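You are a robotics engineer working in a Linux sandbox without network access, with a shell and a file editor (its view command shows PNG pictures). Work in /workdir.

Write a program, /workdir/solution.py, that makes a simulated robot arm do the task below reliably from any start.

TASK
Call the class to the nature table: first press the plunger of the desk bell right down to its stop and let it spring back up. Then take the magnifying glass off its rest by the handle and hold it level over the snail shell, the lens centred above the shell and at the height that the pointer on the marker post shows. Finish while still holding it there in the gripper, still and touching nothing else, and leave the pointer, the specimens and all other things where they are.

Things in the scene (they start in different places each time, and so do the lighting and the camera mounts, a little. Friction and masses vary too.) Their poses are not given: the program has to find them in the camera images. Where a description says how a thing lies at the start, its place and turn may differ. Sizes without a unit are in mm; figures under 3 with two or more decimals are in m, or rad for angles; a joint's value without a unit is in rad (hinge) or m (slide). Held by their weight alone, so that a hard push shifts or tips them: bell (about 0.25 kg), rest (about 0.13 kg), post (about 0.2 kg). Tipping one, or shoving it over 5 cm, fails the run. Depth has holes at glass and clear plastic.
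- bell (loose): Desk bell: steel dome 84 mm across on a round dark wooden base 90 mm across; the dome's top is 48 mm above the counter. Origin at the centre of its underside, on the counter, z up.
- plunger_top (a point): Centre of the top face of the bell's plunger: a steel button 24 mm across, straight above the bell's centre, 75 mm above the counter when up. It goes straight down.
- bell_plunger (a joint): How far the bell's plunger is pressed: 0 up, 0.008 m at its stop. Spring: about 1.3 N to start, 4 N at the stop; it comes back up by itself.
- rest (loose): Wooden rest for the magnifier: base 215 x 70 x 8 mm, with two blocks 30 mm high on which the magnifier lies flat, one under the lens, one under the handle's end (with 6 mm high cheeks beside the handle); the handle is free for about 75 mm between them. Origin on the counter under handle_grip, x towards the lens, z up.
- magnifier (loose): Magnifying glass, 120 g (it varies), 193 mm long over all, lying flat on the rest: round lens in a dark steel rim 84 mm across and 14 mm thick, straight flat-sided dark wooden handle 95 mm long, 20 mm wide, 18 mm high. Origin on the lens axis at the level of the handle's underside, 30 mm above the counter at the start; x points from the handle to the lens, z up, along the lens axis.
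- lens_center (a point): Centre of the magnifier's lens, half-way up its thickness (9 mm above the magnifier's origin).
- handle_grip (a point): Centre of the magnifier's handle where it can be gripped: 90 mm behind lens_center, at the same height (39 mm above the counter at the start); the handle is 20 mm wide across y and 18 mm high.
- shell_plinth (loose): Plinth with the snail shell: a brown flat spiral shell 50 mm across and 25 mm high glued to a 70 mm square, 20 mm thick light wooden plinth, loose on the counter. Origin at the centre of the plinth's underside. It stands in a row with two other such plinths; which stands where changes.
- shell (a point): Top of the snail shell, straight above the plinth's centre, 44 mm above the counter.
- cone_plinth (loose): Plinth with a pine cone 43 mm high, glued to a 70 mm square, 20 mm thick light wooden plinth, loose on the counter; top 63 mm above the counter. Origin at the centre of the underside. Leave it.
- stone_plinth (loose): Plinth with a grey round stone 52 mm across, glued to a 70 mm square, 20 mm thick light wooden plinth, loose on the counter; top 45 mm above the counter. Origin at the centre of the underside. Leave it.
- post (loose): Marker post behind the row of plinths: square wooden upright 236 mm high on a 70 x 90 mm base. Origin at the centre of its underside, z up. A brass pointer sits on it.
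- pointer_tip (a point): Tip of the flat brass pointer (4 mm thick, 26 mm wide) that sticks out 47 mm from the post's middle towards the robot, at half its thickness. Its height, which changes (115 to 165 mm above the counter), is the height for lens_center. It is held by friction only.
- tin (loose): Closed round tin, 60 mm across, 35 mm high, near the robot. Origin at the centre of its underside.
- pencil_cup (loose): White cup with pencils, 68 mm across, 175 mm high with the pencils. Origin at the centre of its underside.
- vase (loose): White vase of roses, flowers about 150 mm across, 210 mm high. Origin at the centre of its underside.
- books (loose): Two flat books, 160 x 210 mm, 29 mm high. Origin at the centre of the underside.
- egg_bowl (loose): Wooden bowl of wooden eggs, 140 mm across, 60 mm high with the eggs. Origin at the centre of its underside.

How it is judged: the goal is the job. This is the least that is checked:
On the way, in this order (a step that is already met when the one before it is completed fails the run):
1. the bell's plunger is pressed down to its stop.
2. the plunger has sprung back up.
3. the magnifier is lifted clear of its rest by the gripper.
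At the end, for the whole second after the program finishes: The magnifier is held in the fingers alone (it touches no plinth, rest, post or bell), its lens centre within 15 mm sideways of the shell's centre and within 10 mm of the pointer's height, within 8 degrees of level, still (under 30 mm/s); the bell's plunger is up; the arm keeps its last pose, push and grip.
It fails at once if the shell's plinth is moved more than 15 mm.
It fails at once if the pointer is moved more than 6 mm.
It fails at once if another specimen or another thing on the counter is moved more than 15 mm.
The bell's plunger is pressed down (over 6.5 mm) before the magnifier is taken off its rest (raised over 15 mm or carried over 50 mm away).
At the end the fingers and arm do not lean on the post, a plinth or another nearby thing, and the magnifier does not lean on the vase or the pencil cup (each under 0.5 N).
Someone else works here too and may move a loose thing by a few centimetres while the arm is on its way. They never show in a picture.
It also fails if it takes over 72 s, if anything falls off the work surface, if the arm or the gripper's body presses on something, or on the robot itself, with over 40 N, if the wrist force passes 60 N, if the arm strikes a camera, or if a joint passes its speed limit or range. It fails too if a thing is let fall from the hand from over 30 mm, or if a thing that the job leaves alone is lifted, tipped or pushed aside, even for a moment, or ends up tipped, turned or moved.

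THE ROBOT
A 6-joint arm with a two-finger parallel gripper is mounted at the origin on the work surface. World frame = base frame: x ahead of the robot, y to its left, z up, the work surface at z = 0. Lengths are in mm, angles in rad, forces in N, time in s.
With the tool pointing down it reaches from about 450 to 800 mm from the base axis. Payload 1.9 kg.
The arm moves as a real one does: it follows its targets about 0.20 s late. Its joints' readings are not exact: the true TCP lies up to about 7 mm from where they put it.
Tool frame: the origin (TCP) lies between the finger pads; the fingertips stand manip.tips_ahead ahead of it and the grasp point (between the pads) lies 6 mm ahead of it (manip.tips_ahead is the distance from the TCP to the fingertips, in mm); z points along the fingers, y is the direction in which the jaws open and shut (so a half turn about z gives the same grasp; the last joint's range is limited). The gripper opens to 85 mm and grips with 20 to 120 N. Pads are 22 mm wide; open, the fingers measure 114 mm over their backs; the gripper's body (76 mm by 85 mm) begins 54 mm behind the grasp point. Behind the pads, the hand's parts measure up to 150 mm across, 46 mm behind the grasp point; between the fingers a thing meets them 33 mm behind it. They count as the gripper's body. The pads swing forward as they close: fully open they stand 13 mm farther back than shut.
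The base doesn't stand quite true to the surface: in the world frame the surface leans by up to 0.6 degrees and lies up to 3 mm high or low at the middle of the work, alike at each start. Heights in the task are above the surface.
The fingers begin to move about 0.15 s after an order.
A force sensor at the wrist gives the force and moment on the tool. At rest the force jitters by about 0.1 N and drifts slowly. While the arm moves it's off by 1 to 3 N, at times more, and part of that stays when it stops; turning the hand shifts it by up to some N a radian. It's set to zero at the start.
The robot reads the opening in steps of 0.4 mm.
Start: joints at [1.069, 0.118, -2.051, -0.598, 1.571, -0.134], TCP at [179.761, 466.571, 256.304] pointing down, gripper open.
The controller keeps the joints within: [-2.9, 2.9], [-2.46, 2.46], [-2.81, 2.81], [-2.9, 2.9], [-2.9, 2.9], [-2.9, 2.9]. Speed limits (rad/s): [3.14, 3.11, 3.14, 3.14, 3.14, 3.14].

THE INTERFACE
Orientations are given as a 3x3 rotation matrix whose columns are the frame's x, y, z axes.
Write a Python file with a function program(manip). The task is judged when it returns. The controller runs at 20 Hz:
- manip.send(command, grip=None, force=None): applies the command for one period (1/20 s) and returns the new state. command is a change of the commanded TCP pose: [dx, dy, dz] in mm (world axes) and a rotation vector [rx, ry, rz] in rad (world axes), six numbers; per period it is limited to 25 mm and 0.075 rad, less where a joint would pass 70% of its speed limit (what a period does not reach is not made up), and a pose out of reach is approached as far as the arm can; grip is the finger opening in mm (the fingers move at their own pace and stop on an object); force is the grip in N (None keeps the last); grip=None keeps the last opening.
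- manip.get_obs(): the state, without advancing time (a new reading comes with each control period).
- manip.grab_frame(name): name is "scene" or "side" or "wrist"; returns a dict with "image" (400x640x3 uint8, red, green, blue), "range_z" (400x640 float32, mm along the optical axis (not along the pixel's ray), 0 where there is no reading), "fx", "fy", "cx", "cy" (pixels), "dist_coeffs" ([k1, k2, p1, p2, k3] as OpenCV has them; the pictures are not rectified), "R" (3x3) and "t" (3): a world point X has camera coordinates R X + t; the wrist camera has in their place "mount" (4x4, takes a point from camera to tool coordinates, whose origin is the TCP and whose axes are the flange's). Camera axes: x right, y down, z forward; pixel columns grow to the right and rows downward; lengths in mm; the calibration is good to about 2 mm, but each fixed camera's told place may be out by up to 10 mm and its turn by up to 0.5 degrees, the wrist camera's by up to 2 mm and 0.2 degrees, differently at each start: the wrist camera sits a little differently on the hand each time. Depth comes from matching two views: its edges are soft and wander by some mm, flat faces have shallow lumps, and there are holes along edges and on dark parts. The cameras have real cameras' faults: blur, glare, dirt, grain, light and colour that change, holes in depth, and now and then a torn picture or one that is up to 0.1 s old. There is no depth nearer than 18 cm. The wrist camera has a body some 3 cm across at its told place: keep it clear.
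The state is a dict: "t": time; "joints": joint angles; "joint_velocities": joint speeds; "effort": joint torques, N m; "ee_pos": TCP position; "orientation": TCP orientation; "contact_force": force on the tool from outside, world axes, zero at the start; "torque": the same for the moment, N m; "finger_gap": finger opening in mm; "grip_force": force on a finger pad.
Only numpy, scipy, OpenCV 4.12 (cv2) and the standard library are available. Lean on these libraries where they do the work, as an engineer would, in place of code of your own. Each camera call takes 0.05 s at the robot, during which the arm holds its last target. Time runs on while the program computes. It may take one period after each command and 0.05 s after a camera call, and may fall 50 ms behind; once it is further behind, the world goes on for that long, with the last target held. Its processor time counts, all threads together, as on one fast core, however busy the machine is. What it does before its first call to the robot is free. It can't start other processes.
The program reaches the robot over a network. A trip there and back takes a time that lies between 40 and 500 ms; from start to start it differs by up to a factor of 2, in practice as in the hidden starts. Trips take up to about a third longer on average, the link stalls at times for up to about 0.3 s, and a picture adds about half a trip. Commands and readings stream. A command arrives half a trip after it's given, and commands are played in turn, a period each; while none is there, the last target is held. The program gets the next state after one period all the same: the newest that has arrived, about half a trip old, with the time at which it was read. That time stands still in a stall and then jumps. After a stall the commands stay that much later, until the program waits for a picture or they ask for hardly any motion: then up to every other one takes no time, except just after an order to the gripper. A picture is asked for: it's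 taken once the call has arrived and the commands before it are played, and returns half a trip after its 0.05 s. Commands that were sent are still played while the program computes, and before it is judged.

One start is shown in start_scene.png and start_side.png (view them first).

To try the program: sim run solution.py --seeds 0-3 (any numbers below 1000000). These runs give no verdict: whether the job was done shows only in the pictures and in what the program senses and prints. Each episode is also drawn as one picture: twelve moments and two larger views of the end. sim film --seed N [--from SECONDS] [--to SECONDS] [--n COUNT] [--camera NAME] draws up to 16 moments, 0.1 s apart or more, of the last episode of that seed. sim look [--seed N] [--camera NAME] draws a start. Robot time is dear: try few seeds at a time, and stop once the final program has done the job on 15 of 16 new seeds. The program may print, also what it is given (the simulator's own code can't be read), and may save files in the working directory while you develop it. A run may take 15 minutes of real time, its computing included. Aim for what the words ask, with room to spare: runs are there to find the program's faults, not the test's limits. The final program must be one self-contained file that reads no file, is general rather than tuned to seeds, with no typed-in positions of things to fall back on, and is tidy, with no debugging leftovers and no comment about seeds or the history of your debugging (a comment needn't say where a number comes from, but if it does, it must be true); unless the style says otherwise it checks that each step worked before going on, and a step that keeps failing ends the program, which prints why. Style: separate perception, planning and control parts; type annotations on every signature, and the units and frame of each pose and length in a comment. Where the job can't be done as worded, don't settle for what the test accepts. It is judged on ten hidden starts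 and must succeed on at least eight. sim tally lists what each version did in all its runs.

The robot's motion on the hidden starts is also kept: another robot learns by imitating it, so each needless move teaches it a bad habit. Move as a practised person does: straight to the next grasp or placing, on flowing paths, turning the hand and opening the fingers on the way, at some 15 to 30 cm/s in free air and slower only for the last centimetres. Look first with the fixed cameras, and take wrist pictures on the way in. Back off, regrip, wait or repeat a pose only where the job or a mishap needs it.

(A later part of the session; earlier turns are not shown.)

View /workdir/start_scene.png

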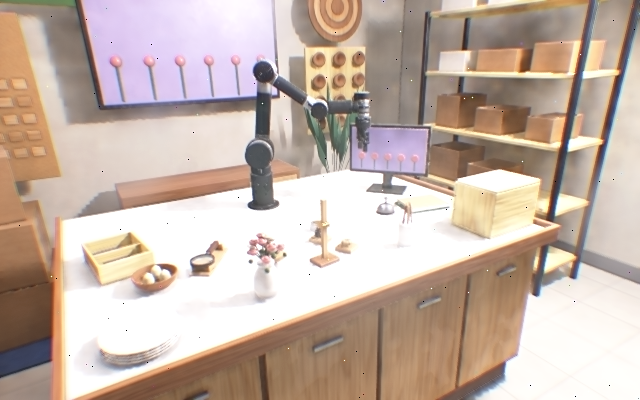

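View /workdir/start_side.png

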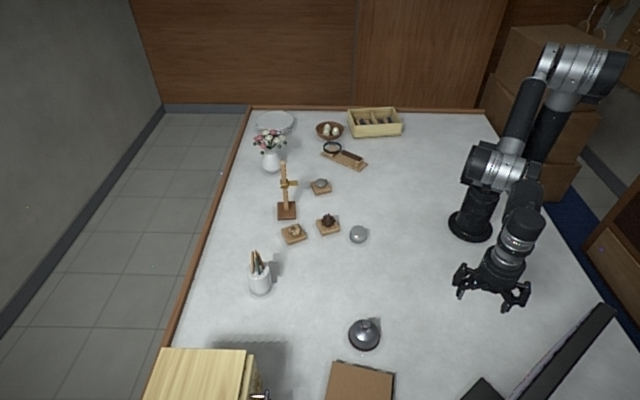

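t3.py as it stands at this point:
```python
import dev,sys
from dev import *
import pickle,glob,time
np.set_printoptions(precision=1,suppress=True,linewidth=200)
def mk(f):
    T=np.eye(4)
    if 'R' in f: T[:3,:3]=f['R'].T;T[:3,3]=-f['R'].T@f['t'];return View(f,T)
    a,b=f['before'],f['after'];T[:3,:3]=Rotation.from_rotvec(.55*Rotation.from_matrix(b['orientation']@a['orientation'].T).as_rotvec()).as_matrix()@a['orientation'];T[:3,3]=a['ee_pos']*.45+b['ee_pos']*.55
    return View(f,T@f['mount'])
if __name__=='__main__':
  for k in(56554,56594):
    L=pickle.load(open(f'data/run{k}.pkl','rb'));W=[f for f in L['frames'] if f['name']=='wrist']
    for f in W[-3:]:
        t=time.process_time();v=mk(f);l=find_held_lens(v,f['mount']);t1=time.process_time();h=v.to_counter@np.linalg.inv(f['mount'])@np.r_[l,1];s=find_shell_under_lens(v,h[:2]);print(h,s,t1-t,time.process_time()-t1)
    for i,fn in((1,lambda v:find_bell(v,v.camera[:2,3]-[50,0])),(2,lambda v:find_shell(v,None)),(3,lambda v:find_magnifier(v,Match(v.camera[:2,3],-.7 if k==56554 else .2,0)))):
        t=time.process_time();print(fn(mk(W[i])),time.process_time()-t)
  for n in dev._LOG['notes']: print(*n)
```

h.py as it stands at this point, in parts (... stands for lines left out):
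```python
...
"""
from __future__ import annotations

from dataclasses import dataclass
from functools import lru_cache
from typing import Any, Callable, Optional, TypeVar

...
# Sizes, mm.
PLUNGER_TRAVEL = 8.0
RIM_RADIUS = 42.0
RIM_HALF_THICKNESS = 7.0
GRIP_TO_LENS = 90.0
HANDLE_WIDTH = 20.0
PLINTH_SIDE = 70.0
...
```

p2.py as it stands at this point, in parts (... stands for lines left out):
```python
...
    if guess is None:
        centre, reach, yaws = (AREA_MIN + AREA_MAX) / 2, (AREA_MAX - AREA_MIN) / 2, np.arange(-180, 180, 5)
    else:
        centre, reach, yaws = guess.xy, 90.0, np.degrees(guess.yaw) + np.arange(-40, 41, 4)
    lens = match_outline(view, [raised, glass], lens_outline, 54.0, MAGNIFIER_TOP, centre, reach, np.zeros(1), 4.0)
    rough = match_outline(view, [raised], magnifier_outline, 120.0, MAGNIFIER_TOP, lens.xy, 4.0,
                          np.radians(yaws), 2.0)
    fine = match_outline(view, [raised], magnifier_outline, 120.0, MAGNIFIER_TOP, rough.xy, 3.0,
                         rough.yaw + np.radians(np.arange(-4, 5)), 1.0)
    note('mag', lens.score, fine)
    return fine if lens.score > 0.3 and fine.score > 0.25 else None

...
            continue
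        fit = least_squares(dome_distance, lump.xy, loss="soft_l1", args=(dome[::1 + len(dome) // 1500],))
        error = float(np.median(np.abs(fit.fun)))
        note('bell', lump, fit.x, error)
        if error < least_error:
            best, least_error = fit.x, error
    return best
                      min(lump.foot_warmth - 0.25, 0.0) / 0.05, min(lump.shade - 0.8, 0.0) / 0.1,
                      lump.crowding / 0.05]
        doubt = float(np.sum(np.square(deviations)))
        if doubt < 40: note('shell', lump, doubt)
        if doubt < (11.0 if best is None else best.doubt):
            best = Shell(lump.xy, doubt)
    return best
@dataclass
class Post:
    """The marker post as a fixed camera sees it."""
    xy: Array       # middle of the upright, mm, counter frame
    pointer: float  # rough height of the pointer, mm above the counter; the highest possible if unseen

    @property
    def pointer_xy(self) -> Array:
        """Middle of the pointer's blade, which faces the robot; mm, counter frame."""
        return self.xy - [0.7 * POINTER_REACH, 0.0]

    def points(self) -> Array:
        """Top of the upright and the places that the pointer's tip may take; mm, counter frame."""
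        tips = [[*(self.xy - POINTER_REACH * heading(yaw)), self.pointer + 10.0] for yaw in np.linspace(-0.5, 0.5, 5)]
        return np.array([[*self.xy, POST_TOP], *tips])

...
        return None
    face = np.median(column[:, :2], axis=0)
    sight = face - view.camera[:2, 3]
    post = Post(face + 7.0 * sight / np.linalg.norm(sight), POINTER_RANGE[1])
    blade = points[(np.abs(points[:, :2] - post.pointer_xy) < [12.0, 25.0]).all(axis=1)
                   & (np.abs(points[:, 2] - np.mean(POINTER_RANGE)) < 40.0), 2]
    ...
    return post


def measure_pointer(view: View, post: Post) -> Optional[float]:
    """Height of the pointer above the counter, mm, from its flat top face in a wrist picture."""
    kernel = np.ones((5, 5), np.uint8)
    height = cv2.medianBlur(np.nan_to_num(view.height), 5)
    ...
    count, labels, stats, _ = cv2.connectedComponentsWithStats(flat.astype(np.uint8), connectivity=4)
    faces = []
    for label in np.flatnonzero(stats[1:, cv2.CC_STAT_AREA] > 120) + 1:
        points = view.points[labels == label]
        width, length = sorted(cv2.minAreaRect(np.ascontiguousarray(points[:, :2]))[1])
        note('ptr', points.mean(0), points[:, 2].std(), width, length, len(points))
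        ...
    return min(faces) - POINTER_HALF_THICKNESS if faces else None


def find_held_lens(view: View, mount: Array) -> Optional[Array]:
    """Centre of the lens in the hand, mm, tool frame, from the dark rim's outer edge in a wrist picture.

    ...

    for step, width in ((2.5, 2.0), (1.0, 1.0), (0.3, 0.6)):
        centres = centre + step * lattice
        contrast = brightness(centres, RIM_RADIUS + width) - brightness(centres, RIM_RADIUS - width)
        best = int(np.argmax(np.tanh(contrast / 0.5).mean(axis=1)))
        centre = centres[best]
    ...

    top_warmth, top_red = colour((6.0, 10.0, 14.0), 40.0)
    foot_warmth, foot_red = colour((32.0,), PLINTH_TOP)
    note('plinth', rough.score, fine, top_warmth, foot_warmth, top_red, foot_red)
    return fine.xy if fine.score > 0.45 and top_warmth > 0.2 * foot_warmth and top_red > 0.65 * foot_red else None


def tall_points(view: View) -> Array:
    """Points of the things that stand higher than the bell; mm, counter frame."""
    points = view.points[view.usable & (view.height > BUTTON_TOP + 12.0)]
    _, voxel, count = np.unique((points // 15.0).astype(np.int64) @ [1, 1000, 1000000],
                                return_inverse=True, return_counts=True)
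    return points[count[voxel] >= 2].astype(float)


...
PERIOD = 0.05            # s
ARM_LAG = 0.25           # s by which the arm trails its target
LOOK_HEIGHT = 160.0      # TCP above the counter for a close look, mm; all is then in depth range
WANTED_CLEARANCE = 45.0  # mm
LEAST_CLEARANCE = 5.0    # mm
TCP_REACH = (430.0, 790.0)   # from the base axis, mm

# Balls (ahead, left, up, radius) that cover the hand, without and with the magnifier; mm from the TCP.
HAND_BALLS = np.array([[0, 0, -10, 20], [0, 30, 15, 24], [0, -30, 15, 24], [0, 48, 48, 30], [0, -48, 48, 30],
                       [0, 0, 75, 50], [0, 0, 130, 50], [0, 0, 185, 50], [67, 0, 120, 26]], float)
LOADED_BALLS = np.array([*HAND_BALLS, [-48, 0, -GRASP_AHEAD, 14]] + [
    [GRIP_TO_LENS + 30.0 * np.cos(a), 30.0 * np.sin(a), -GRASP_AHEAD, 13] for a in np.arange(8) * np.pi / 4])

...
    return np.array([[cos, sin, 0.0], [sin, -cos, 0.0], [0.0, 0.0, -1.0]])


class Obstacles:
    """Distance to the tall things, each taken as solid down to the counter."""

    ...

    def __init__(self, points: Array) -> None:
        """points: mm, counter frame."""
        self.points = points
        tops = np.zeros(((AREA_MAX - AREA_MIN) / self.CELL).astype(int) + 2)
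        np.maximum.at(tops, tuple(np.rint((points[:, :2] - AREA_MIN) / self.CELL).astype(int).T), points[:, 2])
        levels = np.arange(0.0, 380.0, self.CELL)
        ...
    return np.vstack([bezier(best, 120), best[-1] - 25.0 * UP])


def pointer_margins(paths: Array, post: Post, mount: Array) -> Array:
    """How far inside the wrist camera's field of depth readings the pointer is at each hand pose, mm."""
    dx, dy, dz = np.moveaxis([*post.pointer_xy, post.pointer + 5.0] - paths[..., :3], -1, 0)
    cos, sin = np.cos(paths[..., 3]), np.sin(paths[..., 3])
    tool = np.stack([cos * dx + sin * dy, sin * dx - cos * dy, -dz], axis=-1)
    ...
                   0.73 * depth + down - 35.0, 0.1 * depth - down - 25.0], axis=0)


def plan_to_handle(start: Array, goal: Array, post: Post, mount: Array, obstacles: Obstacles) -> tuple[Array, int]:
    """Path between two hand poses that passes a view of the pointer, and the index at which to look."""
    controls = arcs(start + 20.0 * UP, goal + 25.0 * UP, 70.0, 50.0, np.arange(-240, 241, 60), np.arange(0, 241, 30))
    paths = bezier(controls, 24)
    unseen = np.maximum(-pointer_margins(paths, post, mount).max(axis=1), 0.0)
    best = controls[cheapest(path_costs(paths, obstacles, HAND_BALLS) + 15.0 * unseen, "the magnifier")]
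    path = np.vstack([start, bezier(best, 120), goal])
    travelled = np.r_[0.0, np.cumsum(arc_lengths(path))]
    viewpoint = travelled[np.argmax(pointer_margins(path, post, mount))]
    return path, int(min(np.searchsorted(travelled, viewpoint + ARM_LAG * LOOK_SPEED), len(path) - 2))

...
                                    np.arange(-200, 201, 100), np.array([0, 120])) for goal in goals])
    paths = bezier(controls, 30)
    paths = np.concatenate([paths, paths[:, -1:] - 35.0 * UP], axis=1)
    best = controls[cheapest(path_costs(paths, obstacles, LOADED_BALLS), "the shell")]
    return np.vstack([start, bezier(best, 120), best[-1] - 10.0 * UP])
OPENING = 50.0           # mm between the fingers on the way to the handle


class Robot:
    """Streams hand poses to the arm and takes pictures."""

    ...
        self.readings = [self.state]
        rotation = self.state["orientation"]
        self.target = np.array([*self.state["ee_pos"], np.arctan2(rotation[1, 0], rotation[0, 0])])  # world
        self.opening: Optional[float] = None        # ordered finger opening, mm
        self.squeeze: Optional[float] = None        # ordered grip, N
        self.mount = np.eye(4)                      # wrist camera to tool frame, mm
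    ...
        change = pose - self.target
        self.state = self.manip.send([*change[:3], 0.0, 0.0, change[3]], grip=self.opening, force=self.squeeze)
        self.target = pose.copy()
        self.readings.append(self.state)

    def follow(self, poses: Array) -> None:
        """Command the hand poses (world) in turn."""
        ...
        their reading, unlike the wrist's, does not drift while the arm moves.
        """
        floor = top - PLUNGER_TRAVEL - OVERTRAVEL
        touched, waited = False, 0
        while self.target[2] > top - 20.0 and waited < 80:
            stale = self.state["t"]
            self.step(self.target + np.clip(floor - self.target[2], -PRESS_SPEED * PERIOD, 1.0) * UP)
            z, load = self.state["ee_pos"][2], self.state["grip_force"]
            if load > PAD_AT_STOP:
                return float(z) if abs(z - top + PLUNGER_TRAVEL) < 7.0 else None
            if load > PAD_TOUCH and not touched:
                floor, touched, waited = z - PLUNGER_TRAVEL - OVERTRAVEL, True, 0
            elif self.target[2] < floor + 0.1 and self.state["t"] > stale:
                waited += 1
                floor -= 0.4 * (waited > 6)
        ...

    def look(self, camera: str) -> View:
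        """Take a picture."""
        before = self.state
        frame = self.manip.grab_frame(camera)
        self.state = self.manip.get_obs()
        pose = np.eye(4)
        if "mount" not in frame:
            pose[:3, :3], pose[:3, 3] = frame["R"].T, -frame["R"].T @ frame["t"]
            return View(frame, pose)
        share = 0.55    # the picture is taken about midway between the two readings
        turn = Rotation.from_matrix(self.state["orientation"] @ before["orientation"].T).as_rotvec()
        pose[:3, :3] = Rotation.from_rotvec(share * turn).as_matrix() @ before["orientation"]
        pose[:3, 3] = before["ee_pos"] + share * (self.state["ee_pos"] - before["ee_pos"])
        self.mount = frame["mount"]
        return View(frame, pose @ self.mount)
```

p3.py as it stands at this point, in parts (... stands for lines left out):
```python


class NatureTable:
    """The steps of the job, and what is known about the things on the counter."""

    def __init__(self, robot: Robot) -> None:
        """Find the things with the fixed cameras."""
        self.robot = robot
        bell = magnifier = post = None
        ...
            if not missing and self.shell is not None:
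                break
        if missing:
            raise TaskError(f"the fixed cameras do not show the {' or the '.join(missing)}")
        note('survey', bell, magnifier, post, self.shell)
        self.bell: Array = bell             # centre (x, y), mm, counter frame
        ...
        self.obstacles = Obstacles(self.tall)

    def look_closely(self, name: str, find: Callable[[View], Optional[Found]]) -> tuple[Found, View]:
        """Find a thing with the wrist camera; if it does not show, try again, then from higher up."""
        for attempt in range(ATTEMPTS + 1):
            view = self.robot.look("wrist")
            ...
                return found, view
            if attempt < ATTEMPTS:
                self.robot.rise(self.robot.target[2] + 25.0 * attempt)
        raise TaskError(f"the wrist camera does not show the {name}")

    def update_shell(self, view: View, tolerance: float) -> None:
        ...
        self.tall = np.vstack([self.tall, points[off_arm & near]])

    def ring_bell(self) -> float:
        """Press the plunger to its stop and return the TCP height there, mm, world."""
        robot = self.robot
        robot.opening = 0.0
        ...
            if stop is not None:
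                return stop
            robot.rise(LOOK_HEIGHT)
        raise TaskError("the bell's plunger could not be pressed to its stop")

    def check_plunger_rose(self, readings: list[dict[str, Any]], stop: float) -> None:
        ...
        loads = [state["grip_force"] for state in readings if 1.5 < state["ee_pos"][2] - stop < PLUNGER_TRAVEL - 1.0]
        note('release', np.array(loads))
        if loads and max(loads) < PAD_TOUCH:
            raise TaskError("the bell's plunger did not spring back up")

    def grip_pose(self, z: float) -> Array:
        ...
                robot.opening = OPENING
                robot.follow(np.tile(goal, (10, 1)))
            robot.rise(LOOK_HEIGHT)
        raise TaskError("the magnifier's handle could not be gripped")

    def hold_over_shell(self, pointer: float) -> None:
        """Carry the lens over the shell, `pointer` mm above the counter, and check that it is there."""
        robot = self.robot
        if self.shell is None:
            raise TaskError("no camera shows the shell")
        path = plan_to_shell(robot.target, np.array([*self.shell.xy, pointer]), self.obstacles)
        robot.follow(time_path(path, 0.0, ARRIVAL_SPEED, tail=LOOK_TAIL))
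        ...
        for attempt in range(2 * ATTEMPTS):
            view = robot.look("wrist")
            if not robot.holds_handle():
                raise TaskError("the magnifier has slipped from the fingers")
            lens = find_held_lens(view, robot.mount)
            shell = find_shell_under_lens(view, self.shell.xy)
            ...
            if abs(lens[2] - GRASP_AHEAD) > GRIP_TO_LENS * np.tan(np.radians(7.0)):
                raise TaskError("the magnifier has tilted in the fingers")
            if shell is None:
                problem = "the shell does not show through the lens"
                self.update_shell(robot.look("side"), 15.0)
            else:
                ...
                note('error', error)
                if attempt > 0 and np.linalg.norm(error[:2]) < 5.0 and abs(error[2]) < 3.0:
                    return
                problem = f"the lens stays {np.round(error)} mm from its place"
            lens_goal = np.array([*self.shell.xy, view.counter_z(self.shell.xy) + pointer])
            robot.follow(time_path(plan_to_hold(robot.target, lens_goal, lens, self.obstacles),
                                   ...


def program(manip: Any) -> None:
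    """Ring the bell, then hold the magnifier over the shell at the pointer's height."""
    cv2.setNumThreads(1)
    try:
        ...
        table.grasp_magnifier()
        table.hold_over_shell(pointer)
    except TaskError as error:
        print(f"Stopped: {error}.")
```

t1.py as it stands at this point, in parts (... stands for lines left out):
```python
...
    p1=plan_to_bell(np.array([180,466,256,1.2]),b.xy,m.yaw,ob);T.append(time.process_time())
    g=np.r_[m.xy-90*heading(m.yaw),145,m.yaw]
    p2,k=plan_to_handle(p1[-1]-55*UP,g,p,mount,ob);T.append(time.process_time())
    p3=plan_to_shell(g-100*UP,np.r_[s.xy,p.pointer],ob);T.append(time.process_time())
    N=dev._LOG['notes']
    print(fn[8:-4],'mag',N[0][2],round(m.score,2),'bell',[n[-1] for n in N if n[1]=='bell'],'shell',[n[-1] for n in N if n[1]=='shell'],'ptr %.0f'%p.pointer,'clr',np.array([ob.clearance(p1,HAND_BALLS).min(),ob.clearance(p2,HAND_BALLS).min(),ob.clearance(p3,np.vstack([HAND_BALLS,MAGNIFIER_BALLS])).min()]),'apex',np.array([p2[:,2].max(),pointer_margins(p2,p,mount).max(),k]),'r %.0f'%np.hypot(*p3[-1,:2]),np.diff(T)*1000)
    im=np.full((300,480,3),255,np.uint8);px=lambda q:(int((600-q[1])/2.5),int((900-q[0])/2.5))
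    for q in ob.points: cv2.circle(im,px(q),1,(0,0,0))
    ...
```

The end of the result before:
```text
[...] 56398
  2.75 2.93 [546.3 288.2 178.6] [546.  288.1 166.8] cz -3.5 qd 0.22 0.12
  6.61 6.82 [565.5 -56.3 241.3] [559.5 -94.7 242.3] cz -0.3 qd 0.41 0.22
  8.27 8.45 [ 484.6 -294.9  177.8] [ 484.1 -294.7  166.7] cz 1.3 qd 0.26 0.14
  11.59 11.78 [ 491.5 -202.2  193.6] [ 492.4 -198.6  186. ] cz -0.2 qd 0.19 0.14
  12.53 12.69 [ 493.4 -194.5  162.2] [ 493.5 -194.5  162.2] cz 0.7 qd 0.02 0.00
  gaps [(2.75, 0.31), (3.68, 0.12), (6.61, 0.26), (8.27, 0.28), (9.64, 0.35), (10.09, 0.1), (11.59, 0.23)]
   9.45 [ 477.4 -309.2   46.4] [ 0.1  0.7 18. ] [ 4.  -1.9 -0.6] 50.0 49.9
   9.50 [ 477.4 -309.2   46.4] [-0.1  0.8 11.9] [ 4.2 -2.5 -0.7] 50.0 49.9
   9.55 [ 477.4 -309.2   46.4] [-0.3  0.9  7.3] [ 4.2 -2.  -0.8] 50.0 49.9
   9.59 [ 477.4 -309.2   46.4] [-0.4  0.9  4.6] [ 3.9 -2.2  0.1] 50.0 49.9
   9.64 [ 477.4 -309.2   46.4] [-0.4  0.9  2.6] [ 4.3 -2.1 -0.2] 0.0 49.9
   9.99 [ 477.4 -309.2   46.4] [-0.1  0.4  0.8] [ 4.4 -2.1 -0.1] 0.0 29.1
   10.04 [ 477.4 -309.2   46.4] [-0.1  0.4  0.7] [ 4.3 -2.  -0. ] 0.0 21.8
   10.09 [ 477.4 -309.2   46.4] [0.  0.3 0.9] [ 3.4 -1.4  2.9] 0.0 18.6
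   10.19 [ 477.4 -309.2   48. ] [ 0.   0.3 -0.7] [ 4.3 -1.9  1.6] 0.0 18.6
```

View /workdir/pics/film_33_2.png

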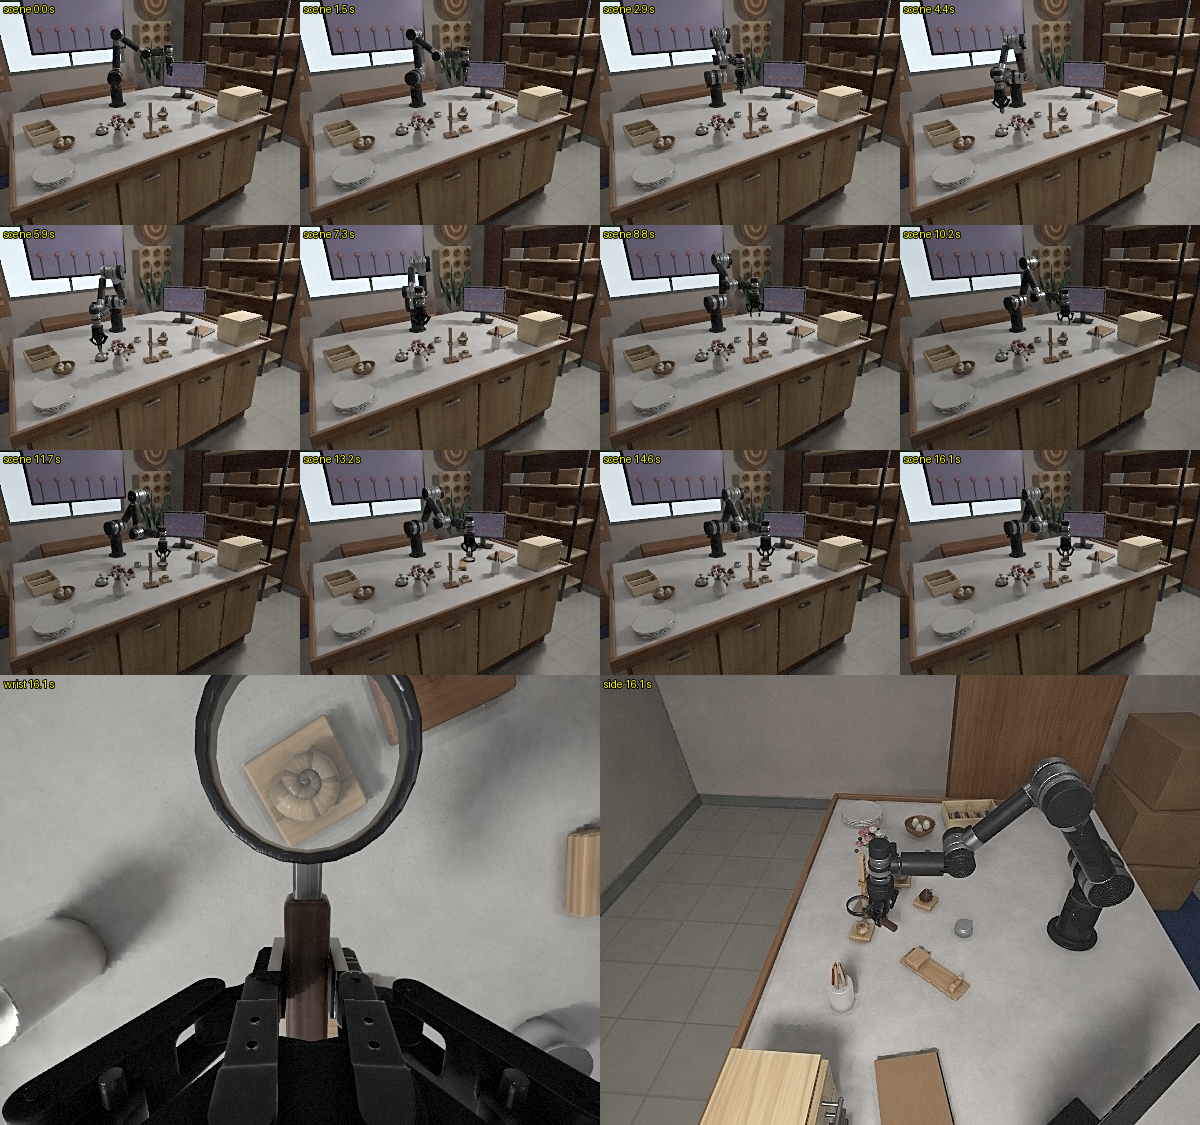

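```bash
cd /workdir; cat > t5.py <<'E'
from t3 import *
from scipy.optimize import minimize
ims=[]
for fn in sorted(glob.glob('data/run*')):
    L=pickle.load(open(fn,'rb'));W=[f for f in L['frames'] if f['name']=='wrist']
    f=[f for f in W if f['after']['finger_gap']>40 and f['after']['ee_pos'][2]<175 and f['after']['ee_pos'][2]>100][0];v=mk(f)
    R=f['after']['orientation'];y=np.arctan2(R[1,0],R[0,0]);m=find_magnifier(v,Match(f['after']['ee_pos'][:2]+90*heading(y),y,0))
    li=cv2.log(cv2.GaussianBlur(cv2.cvtColor(v.image,7).astype(np.float32),(0,0),.7)+5);a=y+np.radians(np.r_[-160:160:3])
    def b(p,r): return cv2.remap(li,v.project(np.c_[p[0]+r*np.cos(a),p[1]+r*np.sin(a),46+0*a])[None].astype(np.float32),None,1)
    r=minimize(lambda p:-np.tanh((b(p,p[2]+.6)-b(p,p[2]-.6))/.5).mean(),[*m.xy,41.5],method='Nelder-Mead',options=dict(initial_simplex=np.r_[[[*m.xy,41.5]],[*m.xy,41.5]+np.eye(3)*1.5]))
    P=v.points[v.usable];rr=np.hypot(*(P[:,:2]-m.xy).T);top=np.median(P[(abs(rr-39.5)<1.5)&(P[:,2]>40),2])
    f=W[-1];v=mk(f);l=find_held_lens(v,f['mount']);h=(v.to_counter@np.linalg.inv(f['mount'])@np.r_[l,1])[:3]
    ims.append(cv2.resize(f['image'][:200,190:450,::-1],None,fx=2.4,fy=2.4,interpolation=2))
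    s=mk([f for f in L['frames'] if f['name']=='side'][-1]);P=s.points[s.usable];d=np.hypot(*(P[:,:2]-h[:2]).T);Q=P[(d<60)&(abs(P[:,2]-h[2]-5)<15)]
    print(fn,'radius %.2f'%r.x[2],r.x[:2]-m.xy,'rim top %.1f'%top,'| held z %.1f'%h[2],'side rim top-7',len(Q),np.percentile(Q[:,2],[50,70,85])-7 if len(Q) else '')
cv2.imwrite('a.png',np.vstack([np.hstack(ims[:3]),np.hstack(ims[3:6])]))
E
python3 t5.py
```

View /workdir/a.png

```text
data/run54497.pkl radius 41.04 [-0.2 -0.5] rim top 45.9 | held z 141.5 side rim top-7 5 [131.9 135.1 138.3]
data/run55310.pkl radius 41.06 [-0.1 -1.1] rim top 45.9 | held z 134.5 side rim top-7 44 [133.3 135.3 136.2]
data/run56398.pkl radius 40.67 [-0.3 -1.2] rim top 45.6 | held z 149.9 side rim top-7 40 [150.1 152.6 155. ]
data/run56554.pkl radius 40.52 [-0.9 -0.3] rim top 45.8 | held z 152.5 side rim top-7 4 [143.2 144.3 145.7]
data/run56594.pkl radius 40.80 [ 0.2 -1.6] rim top 45.7 | held z 144.2 side rim top-7 84 [142.7 144.8 146.9]
data/run58850.pkl radius 40.92 [-0.5 -0.9] rim top 45.5 | held z 127.3 side rim top-7 17 [125.9 127.1 128.1]
```

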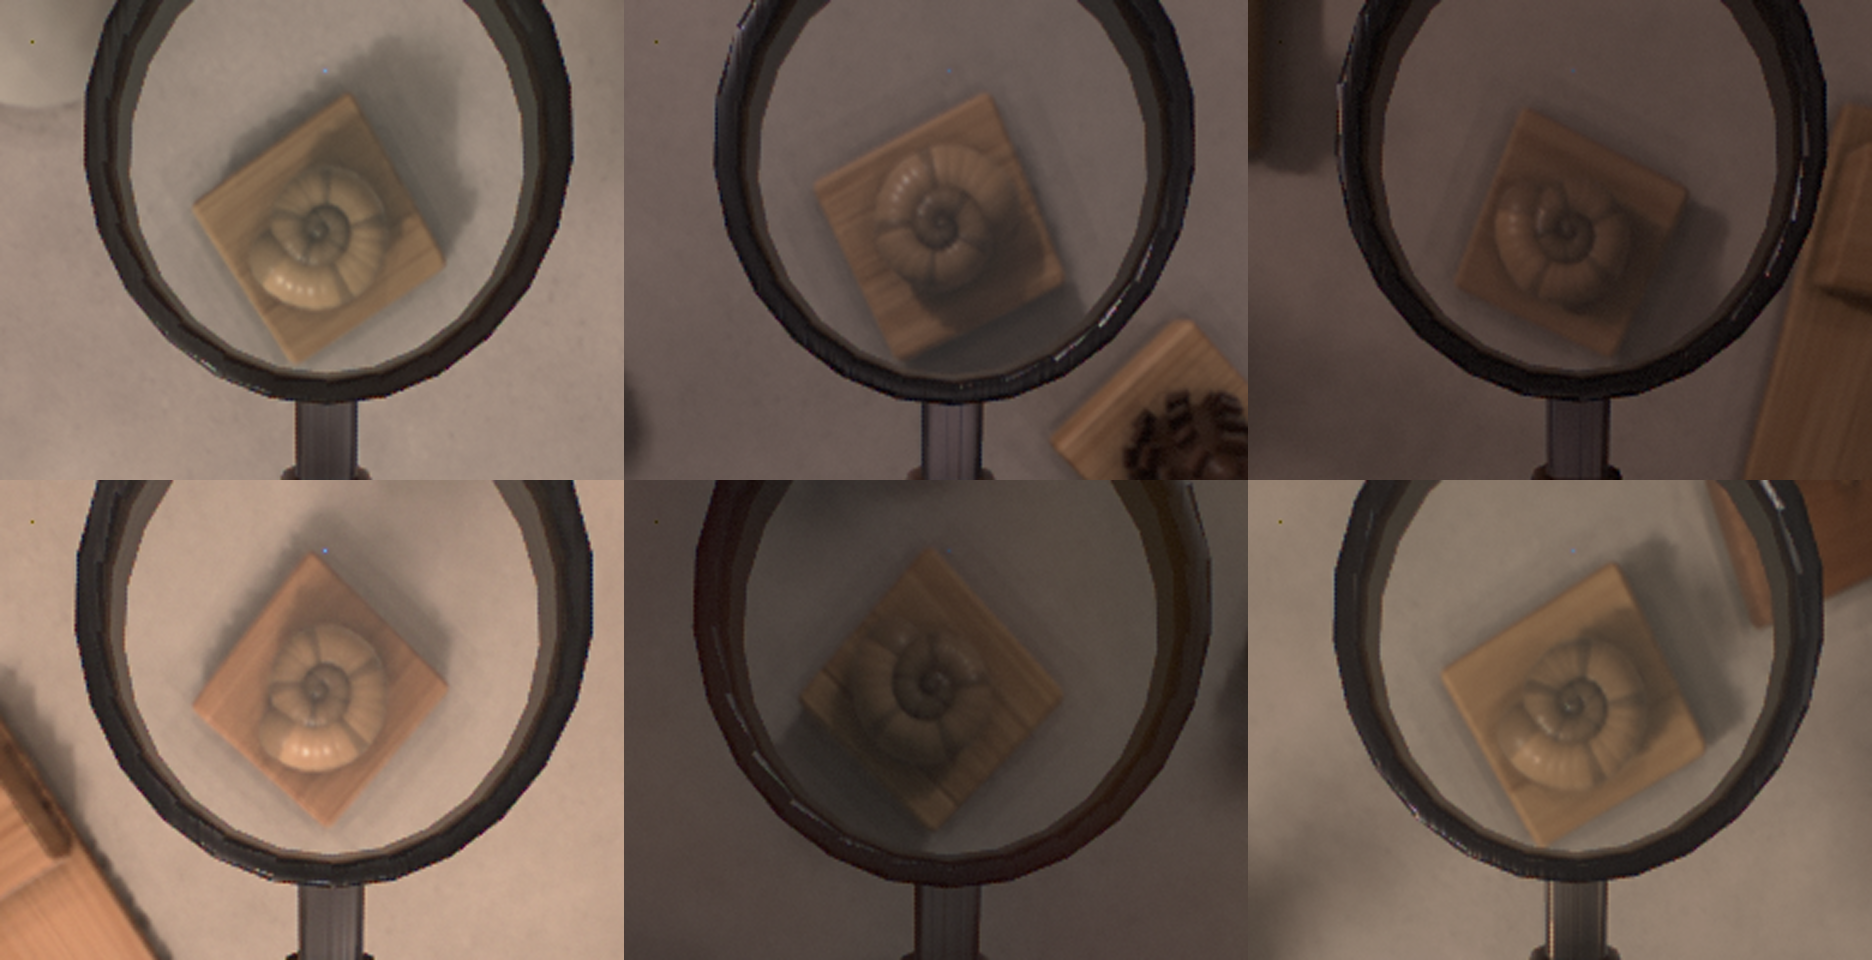

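```bash
cd /workdir; python3 - <<'E'
def rep(a,b):
    global s
    assert a in s,a
    s=s.replace(a,b)
s=open('h.py').read()
rep("RIM_HALF_THICKNESS = 7.0\n","RIM_OUTLINE = 40.9       # radius of the rounded rim's outline, at its top, as measured in wrist pictures\nRIM_HALF_THICKNESS = 7.0\n")
open('h.py','w').write(s)
s=open('p2.py').read()
rep("RIM_RADIUS + width","RIM_OUTLINE + width");rep("RIM_RADIUS - width","RIM_OUTLINE - width")
rep("np.degrees(guess.yaw) + np.arange(-40, 41, 4)","np.degrees(guess.yaw) + np.arange(-30, 31, 5)")
i=s.index('    xy: Array       # middle of the upright');j=s.index('    def points(self)')
s=s[:i]+'''    xy: Array           # middle of the upright, mm, counter frame
    pointer: Array      # middle of the pointer's blade, mm, counter frame
    pointer_seen: bool  # if not, the pointer is taken to face the robot, as high as it can be

'''+s[j:]
rep("self.pointer + 10.0] for yaw in np.linspace(-0.5, 0.5, 5)]","self.pointer[2] + 10.0] for yaw in (-0.4, 0.0, 0.4)]")
i=s.index('    post = Post(face');j=s.index('def measure_pointer')
s=s[:i]+'''    xy = face + 7.0 * sight / np.linalg.norm(sight)
    pointer = np.array([xy[0] - 0.7 * POINTER_REACH, xy[1], POINTER_RANGE[1]])
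    blade = points[(np.abs(points[:, :2] - pointer[:2]) < [12.0, 25.0]).all(axis=1)
                   & (np.abs(points[:, 2] - np.mean(POINTER_RANGE)) < 40.0)]
    if len(blade) >= 5:
        pointer[1] = np.median(blade[:, 1])
        pointer[2] = np.clip(np.percentile(blade[:, 2], 70) - POINTER_HALF_THICKNESS, *POINTER_RANGE)
    return Post(xy, pointer, len(blade) >= 5)


'''+s[j:]
rep('''def measure_pointer(view: View, post: Post) -> Optional[float]:
    """Height of the pointer above the counter, mm, from its flat top face in a wrist picture."""''','''def find_pointer(view: View, guess: Array) -> Optional[Array]:
    """Middle of the pointer's blade near a guess, mm, counter frame, from its flat top in a wrist picture."""''')
i=s.index('        points = view.points[labels == label]');j=s.index('def find_held_lens')
s=s[:i]+'''        mask = labels == label
        points = view.points[mask]
        width, length = sorted(cv2.minAreaRect(np.ascontiguousarray(points[:, :2]))[1])
        solidity = len(points) / max(cv2.contourArea(cv2.convexHull(cv2.findNonZero(mask.astype(np.uint8)))), 1.0)
        note('ptr', points.mean(0), points[:, 2].std(), width, length, len(points), solidity)
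        if (width > 13.0 and length < 45.0 and solidity > 0.75 and points[:, 2].std() < 1.5
                and np.linalg.norm(points[:, :2].mean(axis=0) - guess[:2]) < 90.0):
            faces.append(np.median(points, axis=0) - [0.0, 0.0, POINTER_HALF_THICKNESS])
    # The collar's top is flat too, but it bends round the upright and lies above the blade.
    return min(faces, key=lambda face: face[2], default=None)


'''+s[j:]
rep("[*post.pointer_xy, post.pointer + 5.0] - paths[..., :3]","pointer + [0.0, 0.0, 5.0] - paths[..., :3]")
rep('''def pointer_margins(paths: Array, post: Post, mount: Array) -> Array:
    """How far inside the wrist camera's field of depth readings the pointer is at each hand pose, mm."""''','''def pointer_margins(paths: Array, pointer: Array, mount: Array) -> Array:
    """How far the pointer (mm, counter frame) is inside the wrist camera's depth field at each hand pose, mm."""''')
rep("def plan_to_handle(start: Array, goal: Array, post: Post, mount: Array, obstacles: Obstacles) -> tuple[Array, int]:","def plan_to_handle(start: Array, goal: Array, pointer: Array, mount: Array,\n                   obstacles: Obstacles) -> tuple[Array, int]:")
rep("(paths, post, mount)","(paths, pointer, mount)");rep("(path, post, mount)","(path, pointer, mount)")
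rep('''def tall_points(view: View) -> Array:
    """Points of the things that stand higher than the bell; mm, counter frame."""''','''def tall_points(view: View, least: int = 2) -> Array:
    """Points of the things higher than the bell, where a 15 mm cube holds `least` of them; mm, counter frame."""''')
rep("count[voxel] >= 2","count[voxel] >= least")
rep("WANTED_CLEARANCE = 45.0  # mm\nLEAST_CLEARANCE = 5.0    # mm\n","WANTED_CLEARANCE = 55.0  # mm\nLEAST_CLEARANCE = -5.0   # mm; the balls and the overlaid sightings are larger than the things\n")
rep("        self.points = points\n        tops","        points = points[np.all((points[:, :2] > AREA_MIN) & (points[:, :2] < AREA_MAX), axis=1)]\n        tops")
i=s.index('        share = 0.55');j=s.index('        turn = Rotation')
s=s[:i]+'''        # The picture is taken between the two readings, as soon as the last command has been played.
        # Their times depend on the network, but the arm is then always equally far behind its target.
        moved = self.state["ee_pos"] - before["ee_pos"]
        share = np.clip((trailing - before["ee_pos"]) @ moved / max(moved @ moved, 1e-6), 0.0, 1.0)
'''+s[j:]
rep("before[\"ee_pos\"] + share * (self.state[\"ee_pos\"] - before[\"ee_pos\"])","before[\"ee_pos\"] + share * moved")
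rep("        before = self.state\n","        before = self.state\n        trailing = (self.recent[0][:3] + self.recent[1][:3]) / 2\n        self.recent.extend([self.target] * 4)\n")
rep("        self.opening: Optional[float] = None ","        self.recent = deque([self.target] * 7, maxlen=7)   # the last targets; the arm is between the oldest two\n        self.opening: Optional[float] = None ")
rep("        self.readings.append(self.state)\n","        self.recent.append(self.target)\n        self.readings.append(self.state)\n")
rep('''        touched, waited = False, 0
''','''        touch, waited = None, 0
''')
rep('''                return float(z) if abs(z - top + PLUNGER_TRAVEL) < 7.0 else None
            if load > PAD_TOUCH and not touched:
                floor, touched, waited = z - PLUNGER_TRAVEL - OVERTRAVEL, True, 0
''','''                travelled = touch is not None and touch - z > PLUNGER_TRAVEL - 3.0
                return float(z) if travelled or abs(z - top + PLUNGER_TRAVEL) < 5.0 else None
            if load > PAD_TOUCH and touch is None:
                floor, touch, waited = z - PLUNGER_TRAVEL - OVERTRAVEL, z, 0
''')
rep("        while self.target[2] > top - 20.0 and waited < 80:","        while self.target[2] > top - 22.0 and waited < 60:")
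open('p2.py','w').write(s)
s=open('h.py').read();rep("from dataclasses","from collections import deque\nfrom dataclasses");open('h.py','w').write(s)
E
cat > p3.py <<'E'

# ======================================================================================
# The task
# ======================================================================================

ATTEMPTS = 3
MOST_TILT = np.radians(7.0)


class NatureTable:
    """The steps of the job, and what is known about the things on the counter."""

    def __init__(self, robot: Robot) -> None:
        """Find the things with the fixed cameras."""
        self.robot = robot
        bell = magnifier = post = shell = None
        tall = []
        for camera in ("side", "side", "scene"):
            view = robot.look(camera)
            bell = find_bell(view) if bell is None else bell
            magnifier = magnifier or find_magnifier(view)
            post = post or find_post(view)
            shell = shell or find_shell(view, magnifier)
            tall.append(tall_points(view))
            needed = {"bell": bell, "magnifier": magnifier, "post": post}
            missing = [name for name, thing in needed.items() if thing is None]
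            if not missing and shell is not None:
                break
        if missing:
            raise TaskError(f"the fixed cameras do not show the {' or the '.join(missing)}")
        note('survey', bell, magnifier.xy, post, shell)
        self.bell: Array = bell                         # centre (x, y), mm, counter frame
        self.magnifier: Match = magnifier
        self.post: Post = post
        self.shell: Optional[Shell] = shell             # the wrist camera may yet find it
        self.tall = np.vstack([*tall, post.points()])   # mm, counter frame
        self.obstacles = Obstacles(self.tall)
        self.shifts: list[Array] = []                   # (x, y) of wrist less fixed-camera sightings, mm
        self.wrist_views: list[View] = []

    def look_closely(self, name: str, find: Callable[[View], Optional[Found]]) -> tuple[Found, View]:
        """Find a thing with the wrist camera; if it does not show, try again, then from higher up."""
        for attempt in range(ATTEMPTS + 1):
            view = self.robot.look("wrist")
            found = find(view)
            if found is not None:
                self.wrist_views.append(view)
                return found, view
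            note('NOT FOUND', name)
            if attempt < ATTEMPTS:
                self.robot.rise(self.robot.target[2] + 25.0 * attempt)
        raise TaskError(f"the wrist camera does not show the {name}")

    def side_shift(self) -> Array:
        """What to add to the side camera's (x, y) to get the wrist camera's, mm; a moved thing is outvoted."""
        return np.median(self.shifts, axis=0)

    def review_shell(self, side: View) -> Optional[Shell]:
        """Best knowledge of the shell, from the wrist pictures so far and a new side picture."""
        first, now, close = self.shell, find_shell(side, self.magnifier), None
        for view in self.wrist_views[-2:]:
            seen = find_shell(view, self.magnifier)
            if seen is not None and (first is None or seen.doubt < first.doubt
                                     or np.linalg.norm(seen.xy - first.xy) < 80.0):
                close = seen
        moved = first is not None and now is not None and 15.0 < np.linalg.norm(now.xy - first.xy) < 80.0
        note('review', first, now, close, np.array(self.shifts))
        if close is not None and not moved:
            return close
        far = now if moved else first or now
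        return None if far is None else Shell(far.xy + self.side_shift(), far.doubt)

    def review_obstacles(self, side: View) -> Obstacles:
        """The tall things with the later pictures' points near them, in case one has been moved."""
        shift = np.r_[self.side_shift(), 0.0]
        known = self.tall + shift
        later = np.vstack([tall_points(side) + shift, *(tall_points(view, 15)[::5] for view in self.wrist_views[-2:])])
        hand = self.robot.target[:2]
        along = np.clip(later[:, :2] @ hand / (hand @ hand), 0.0, 1.0)
        off_arm = np.linalg.norm(later[:, :2] - along[:, None] * hand, axis=1) > 120.0
        near = cKDTree(known).query(later, distance_upper_bound=50.0)[0] < 50.0
        return Obstacles(np.vstack([known, later[off_arm & near]]))

    def ring_bell(self) -> float:
        """Press the plunger to its stop and return the TCP height there, mm, world."""
        robot = self.robot
        robot.opening = 0.0
        path = plan_to_bell(robot.target, self.bell, self.magnifier.yaw, self.obstacles)
        robot.follow(time_path(path, 0.0, ARRIVAL_SPEED, tail=LOOK_TAIL))
        bell = self.bell
        for _ in range(ATTEMPTS):
            bell, view = self.look_closely("bell", partial(find_bell, guess=bell))
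            top = view.counter_z(bell) + BUTTON_TOP + robot.tips_ahead
            path = plan_descent(robot.target, np.array([*bell, top + 4.0, robot.target[3]]))
            robot.follow(time_path(path, ARRIVAL_SPEED, PRESS_SPEED, top=150.0))
            stop = robot.press(top)
            note('press', bell, top, stop)
            if stop is not None:
                self.shifts.append(bell - self.bell)
                return stop
            robot.rise(LOOK_HEIGHT)
        raise TaskError("the bell's plunger could not be pressed to its stop")

    def cross_to_magnifier(self, stop: float) -> float:
        """Leave the bell's stop (TCP height, mm, world) for the handle, and read the pointer in passing.

        Returns the pointer's height above the counter, mm.
        """
        robot = self.robot
        path, glance = plan_to_handle(robot.target, grip_pose(self.magnifier, LOOK_HEIGHT), self.post.pointer,
                                      robot.mount, self.obstacles)
        released = len(robot.readings)
        robot.follow(time_path(path[:glance + 1], 0.0, LOOK_SPEED))
        robot.opening = OPENING
        try:
            pointer, _ = self.look_closely("pointer", partial(find_pointer, guess=self.post.pointer))
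            self.shifts.append(pointer[:2] - self.post.pointer[:2])
        except TaskError:
            if not self.post.pointer_seen:
                raise
            pointer = self.post.pointer
        note('pointer', pointer)
        if plunger_stuck(robot.readings[released:], stop):
            raise TaskError("the bell's plunger did not spring back up")
        onward = path[glance:] + np.linspace(1.0, 0.0, len(path) - glance)[:, None] * (robot.target - path[glance])
        robot.follow(time_path(onward, LOOK_SPEED, ARRIVAL_SPEED, tail=LOOK_TAIL))
        return float(pointer[2])

    def grasp_magnifier(self) -> None:
        """Take hold of the handle; while the fingers close, look again at the shell and the tall things."""
        robot = self.robot
        for _ in range(ATTEMPTS):
            magnifier, view = self.look_closely("magnifier", partial(find_magnifier, guess=self.magnifier))
            self.shifts.append(magnifier.xy - self.magnifier.xy)
            goal = grip_pose(magnifier, view.counter_z(magnifier.xy) + LENS_AT_REST + GRASP_AHEAD)
            if robot.lower(time_path(plan_descent(robot.target, goal), ARRIVAL_SPEED, 0.0, top=180.0)):
                robot.opening, robot.squeeze = 0.0, GRIP_FORCE
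                robot.step(goal)
                side = robot.look("side")
                shell, self.obstacles = self.review_shell(side), self.review_obstacles(side)
                if robot.wait_for_grip():
                    self.shell = shell
                    return
                robot.opening = OPENING
                robot.follow(np.tile(goal, (10, 1)))
            note('GRASP FAILED')
            self.shifts.pop()
            robot.rise(LOOK_HEIGHT)
        raise TaskError("the magnifier's handle could not be gripped")

    def hold_over_shell(self, pointer: float) -> None:
        """Carry the lens over the shell, `pointer` mm above the counter, and check that it is there."""
        robot = self.robot
        if self.shell is None:
            raise TaskError("no camera shows the shell")
        shell = self.shell.xy
        path = plan_to_shell(robot.target, np.array([*shell, pointer]), self.obstacles)
        note('clearance', self.obstacles.clearance(path, LOADED_BALLS).min())
        robot.follow(time_path(path, 0.0, ARRIVAL_SPEED, tail=LOOK_TAIL))
        for attempt in range(2 * ATTEMPTS):
            view = robot.look("wrist")
            if not robot.holds_handle():
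                raise TaskError("the magnifier has slipped from the fingers")
            lens = find_held_lens(view, robot.mount)
            if lens is None or abs(lens[2] - GRASP_AHEAD) > GRIP_TO_LENS * np.tan(MOST_TILT):
                problem = "the lens does not show level in the hand"
                note('PROBLEM', problem)
                robot.settle()
                continue
            seen = find_shell_under_lens(view, shell)
            if seen is not None:
                shell = seen
                error = (view.to_counter @ np.linalg.inv(robot.mount) @ np.r_[lens, 1.0])[:3] - [*shell, pointer]
                note('error', error)
                if attempt > 0 and np.linalg.norm(error[:2]) < 5.0 and abs(error[2]) < 4.0:
                    return
                problem = f"the lens stays {np.round(error)} mm from its place"
            else:
                problem = "the shell does not show through the lens"
                note('PROBLEM', problem)
                far = find_shell(robot.look("side"), self.magnifier) if attempt > 0 else None
                if far is not None:
                    shell = far.xy + self.side_shift()
            lens_goal = np.array([*shell, view.counter_z(shell) + pointer])
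            path = plan_to_hold(robot.target, lens_goal, lens, self.obstacles)
            robot.follow(time_path(path, ARRIVAL_SPEED, 0.0, top=150.0))
            robot.settle()
        raise TaskError(problem)


def program(manip: Any) -> None:
    """Ring the bell, then hold the magnifier over the shell at the pointer's height."""
    cv2.setNumThreads(1)
    try:
        table = NatureTable(Robot(manip))
        stop = table.ring_bell()
        pointer = table.cross_to_magnifier(stop)
        table.grasp_magnifier()
        table.hold_over_shell(pointer)
    except TaskError as error:
        print(f"Stopped: {error}.")
E
python3 - <<'E'
def rep(a,b):
    global s
    assert a in s,a
    s=s.replace(a,b)
s=open('/workdir/p2.py').read()
rep("class Obstacles:",'''def grip_pose(magnifier: Match, z: float) -> Array:
    """Hand pose over the middle of the handle, camera towards the lens, with the TCP at height z; mm, world."""
    return np.array([*(magnifier.xy - GRIP_TO_LENS * heading(magnifier.yaw)), z, magnifier.yaw])


class Obstacles:''')
rep("class Robot:",'''def plunger_stuck(readings: list[dict[str, Any]], stop: float) -> bool:
    """Whether the plunger failed to push on the fingers as they rose from its stop (TCP height, mm, world)."""
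    loads = [state["grip_force"] for state in readings if 1.5 < state["ee_pos"][2] - stop < PLUNGER_TRAVEL - 1.5]
    note('release', np.array(loads))
    return bool(loads) and max(loads) < PAD_TOUCH


class Robot:''')
rep("        if doubt < 40: note('shell', lump, doubt)\n","")
rep("        note('bell', lump, fit.x, error)\n","        note('bell', fit.x, error)\n")
rep("note('mag', lens.score, fine)","note('mag', lens.score, fine.xy, fine.yaw, fine.score)")
rep("note('plinth', rough.score, fine,","note('plinth', rough.score, fine.xy, fine.score,")
open('/workdir/p2.py','w').write(s)
s=open('/workdir/h.py').read();rep("import lru_cache","import lru_cache, partial");open('/workdir/h.py','w').write(s)
s=open('/workdir/t1.py').read();rep("g,p,mount","g,p.pointer,mount");rep("s.xy,p.pointer]","s.xy,p.pointer[2]]");rep("%p.pointer","%p.pointer[2]");rep("p2,p,mount","p2,p.pointer,mount");rep("np.vstack([HAND_BALLS,MAGNIFIER_BALLS])","LOADED_BALLS");rep("[n[-1] for n in N if n[1]=='shell']","round(s.doubt,1)");rep("145","160");open('/workdir/t1.py','w').write(s)
E
cat h.py p2.py p3.py devtail.py > dev.py; python3 t1.py | cut -c1-130 && sim run dev.py --seeds 18,19,7,23 | cut -c1-250
```

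```text
seed 18: ran (16.07 s, 0.57 s of it while the program computed)
  peaks (forces smoothed over 0.04 s; joint_speed as a share of its limit): {'wrist_N': 10.37, 'joint_speed': 0.25}; upsets: ['bell was moved 35 mm at 2.4 s']
  printed:
    log 57631
    0 bell [525.01, 203.22] 1.35
    0 mag 0.42 [633.0, -309.0] -0.16 0.36
    0 survey [525.01, 203.22] [633.0, -309.0] Post(xy=array([637.5, -31.7]), pointer=array([604.6, -38. , 130.8]), pointer_seen=True) Shell(xy=array([646. , 197.1]), doubt=0.29328079098877974)
    2.78 bell [553.4, 202.69] 0.49
    4.94 press [553.4, 202.69] 99.87 89.09
    7.14 ptr [600.6199951171875, -32.22999954223633, 136.44000244140625] 0.7099999785423279 24.46 30.75 1402 0.99
    7.14 pointer [600.79, -32.24, 134.42]
    7.14 release [1.5, 0.88]
    8.23 mag 0.54 [627.0, -332.0] -0.17 0.63
    9.63 review Shell(xy=array([646. , 197.1]), doubt=0.29328079098877974) Shell(xy=array([643.4, 195.2]), doubt=0.18663618932106857) None [[28.39, -0.53], [-3.8, 5.76], [-6.0, -23.0]]
    10.1 clearance 6.69
    13.15 lens [90.3, 0.8, 8.5] 1.0 0.6899999976158142
    13.15 plinth 0.55 [642.19, 173.54] 0.7 0.08 0.09 55.0 53.0
    13.15 error [-1.9, 17.75, 31.28]
    14.19 lens [90.3, 0.8, 8.5] 1.0 0.6600000262260437
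    14.19 plinth 0.49 [642.19, 172.54] 0.64 0.06 0.09 55.0 55.0
    14.19 error [0.24, 1.41, 2.75]
seed 19: ran (16.15 s, 0.55 s of it while the program computed)
  peaks (forces smoothed over 0.04 s; joint_speed as a share of its limit): {'wrist_N': 13.02, 'joint_speed': 0.24}
  printed:
    log 55416
    0 bell [391.32, 360.61] 1.16
    0 mag 0.45 [427.0, -385.0] -0.77 0.41
    0 survey [391.32, 360.61] [427.0, -385.0] Post(xy=array([698.2, 245.8]), pointer=array([665.3, 244. , 143. ]), pointer_seen=True) Shell(xy=array([487.9,  96.4]), doubt=0.04139776211386599)
    2.01 bell [377.54, 358.48] 0.51
    3.8 press [377.54, 358.48] 94.67 87.18
    6.3 ptr [678.030029296875, 248.0800018310547, 151.4600067138672] 0.8500000238418579 24.35 30.54 245 0.45
    6.3 ptr [717.530029296875, -271.239990234375, 156.72999572753906] 1.2000000476837158 6.8 21.53 149 1.16
    6.3 ptr [651.25, 252.88999938964844, 144.3699951171875] 0.7900000214576721 23.53 29.84 580 1.0
    6.3 pointer [651.28, 253.0, 142.39]
    6.3 release [1.47, 0.85]
    8.49 mag 0.52 [409.0, -389.0] -0.84 0.63
    9.91 review Shell(xy=array([487.9,  96.4]), doubt=0.04139776211386599) Shell(xy=array([489.2,  96.5]), doubt=0.24138498190071733) Shell(xy=array([468.1,  94.3]), doubt=5.289865104419076) [[-13.78, -2.13], [-14.06, 9.05], [-18.0, -4.0]]
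    10.37 clearance 177.92
    13.18 lens [90.2, 0.0, 7.6] 1.0 0.8100000023841858
    13.18 plinth 0.66 [471.05, 84.3] 0.92 0.14 0.24 48.0 57.0
    13.18 error [-0.91, 5.42, 33.85]
    14.22 lens [90.5, 0.0, 7.3] 1.0 0.800000011920929
    14.22 plinth 0.67 [470.05, 85.3] 0.89 0.14 0.25 56.0 55.0
    14.22 error [1.43, -0.75, 1.65]
seed 7: ran (14.67 s, 0.43 s of it while the program computed)
  peaks (forces smoothed over 0.04 s; joint_speed as a share of its limit): {'wrist_N': 7.07, 'joint_speed': 0.23}
  printed:
    log 55743
    0 bell [527.89, 367.69] 1.15
    0 mag 0.43 [668.0, -235.0] 0.0 0.42
    0 survey [527.89, 367.69] [668.0, -235.0] Post(xy=array([670.5,  50.3]), pointer=array([637.6,  49.8, 139.3]), pointer_seen=True) Shell(xy=array([581.2, -66.1]), doubt=1.4083575464578726)
    2.42 bell [525.4, 360.47] 0.52
    4.12 press [525.4, 360.47] 96.62 87.42
    6.32 ptr [658.5599975585938, 46.959999084472656, 149.0399932861328] 0.7099999785423279 24.02 29.07 459 0.44
    6.32 ptr [718.4400024414062, -249.0, 130.55999755859375] 1.850000023841858 8.94 9.08 202 1.04
    6.32 ptr [630.7999877929688, 56.65999984741211, 141.9199981689453] 0.7099999785423279 23.83 29.71 1270 1.01
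    6.32 pointer [630.95, 56.73, 139.93]
    6.32 release [1.57, 1.12]
    7.72 mag 0.52 [660.0, -254.0] 0.0 0.64
    9.14 review Shell(xy=array([581.2, -66.1]), doubt=1.4083575464578726) Shell(xy=array([582.1, -66.9]), doubt=2.0812484498287755) Shell(xy=array([577.5, -83.8]), doubt=3.362962264245063) [[-2.49, -7.21], [-6.69, 6.93], [-8.0, -19.0]]
    9.6 clearance 7.94
    11.37 lens [90.3, 0.3, 7.9] 1.0 0.8399999737739563
    11.37 plinth 0.59 [576.51, -81.83] 0.83 0.12 0.27 69.0 79.0
    11.37 error [4.45, -5.47, 30.43]
    12.72 lens [90.3, 0.3, 8.2] 1.0 0.8399999737739563
    12.72 plinth 0.57 [574.51, -79.83] 0.8 0.11 0.26 70.0 80.0
    12.72 error [2.1, -1.8, 1.0]
seed 23: ran (16.72 s, 0.54 s of it while the program computed)
  peaks (forces smoothed over 0.04 s; joint_speed as a share of its limit): {'wrist_N': 17.22, 'joint_speed': 0.28}; upsets: ['bell was moved 27 mm at 3.0 s']
  printed:
    log 54365
    0 bell [408.99, -221.67] 1.58
    0 mag 0.58 [645.0, 262.0] -0.63 0.6
    0 survey [408.99, -221.67] [645.0, 262.0] Post(xy=array([714. , -86.9]), pointer=array([681.1, -89.4, 155.3]), pointer_seen=True) Shell(xy=array([514.1,  -7.5]), doubt=0.3272246088211977)
    3.96 bell [423.94, -203.08] 0.49
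    5.75 press [423.94, -203.08] 102.2 92.2
    7.6 ptr [702.5999755859375, -91.76000213623047, 166.52999877929688] 0.8100000023841858 24.73 31.8 621 0.52
    7.6 ptr [678.0, -104.4800033569336, 159.52999877929688] 0.7099999785423279 24.79 29.64 1378 0.99
    7.6 pointer [678.2, -104.63, 157.5]
    7.6 release [1.53, 0.96]
    9.57 mag 0.52 [646.0, 256.0] -0.65 0.68
    11.0 review Shell(xy=array([514.1,  -7.5]), doubt=0.3272246088211977) Shell(xy=array([513.2,  -7.3]), doubt=0.4155594598658251) Shell(xy=array([509.8, -31. ]), doubt=1.4045576682183285) [[14.95, 18.59], [-2.94, -15.25], [1.0, -6.0]]
    11.44 clearance 31.31
    13.58 lens [91.2, 0.7, 4.1] 1.0 0.949999988079071
    13.58 plinth 0.54 [507.79, -13.01] 0.73 0.14 0.23 177.0 205.0
    13.58 error [3.45, -15.78, 36.11]
    14.84 lens [91.2, 0.7, 3.8] 1.0 0.9200000166893005
    14.84 plinth 0.68 [507.79, -14.01] 0.87 0.14 0.23 177.0 206.0
    14.84 error [0.25, 1.04, -2.13]
seed 7 drawn, picture: /workdir/pics/film_37_7.png
seed 18 drawn, picture: /workdir/pics/film_37_18.png
seed 19 drawn, picture: /workdir/pics/film_37_19.png
seed 23 drawn, picture: /workdir/pics/film_37_23.png
4 run
Traceback (most recent call last):
  File "/workdir/t1.py", line 12, in <module>
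    p1=plan_to_bell(np.array([180,466,256,1.2]),b.xy,m.yaw,ob);T.append(time.process_time())
                                                ^^^^
AttributeError: 'numpy.ndarray' object has no attribute 'xy'
```

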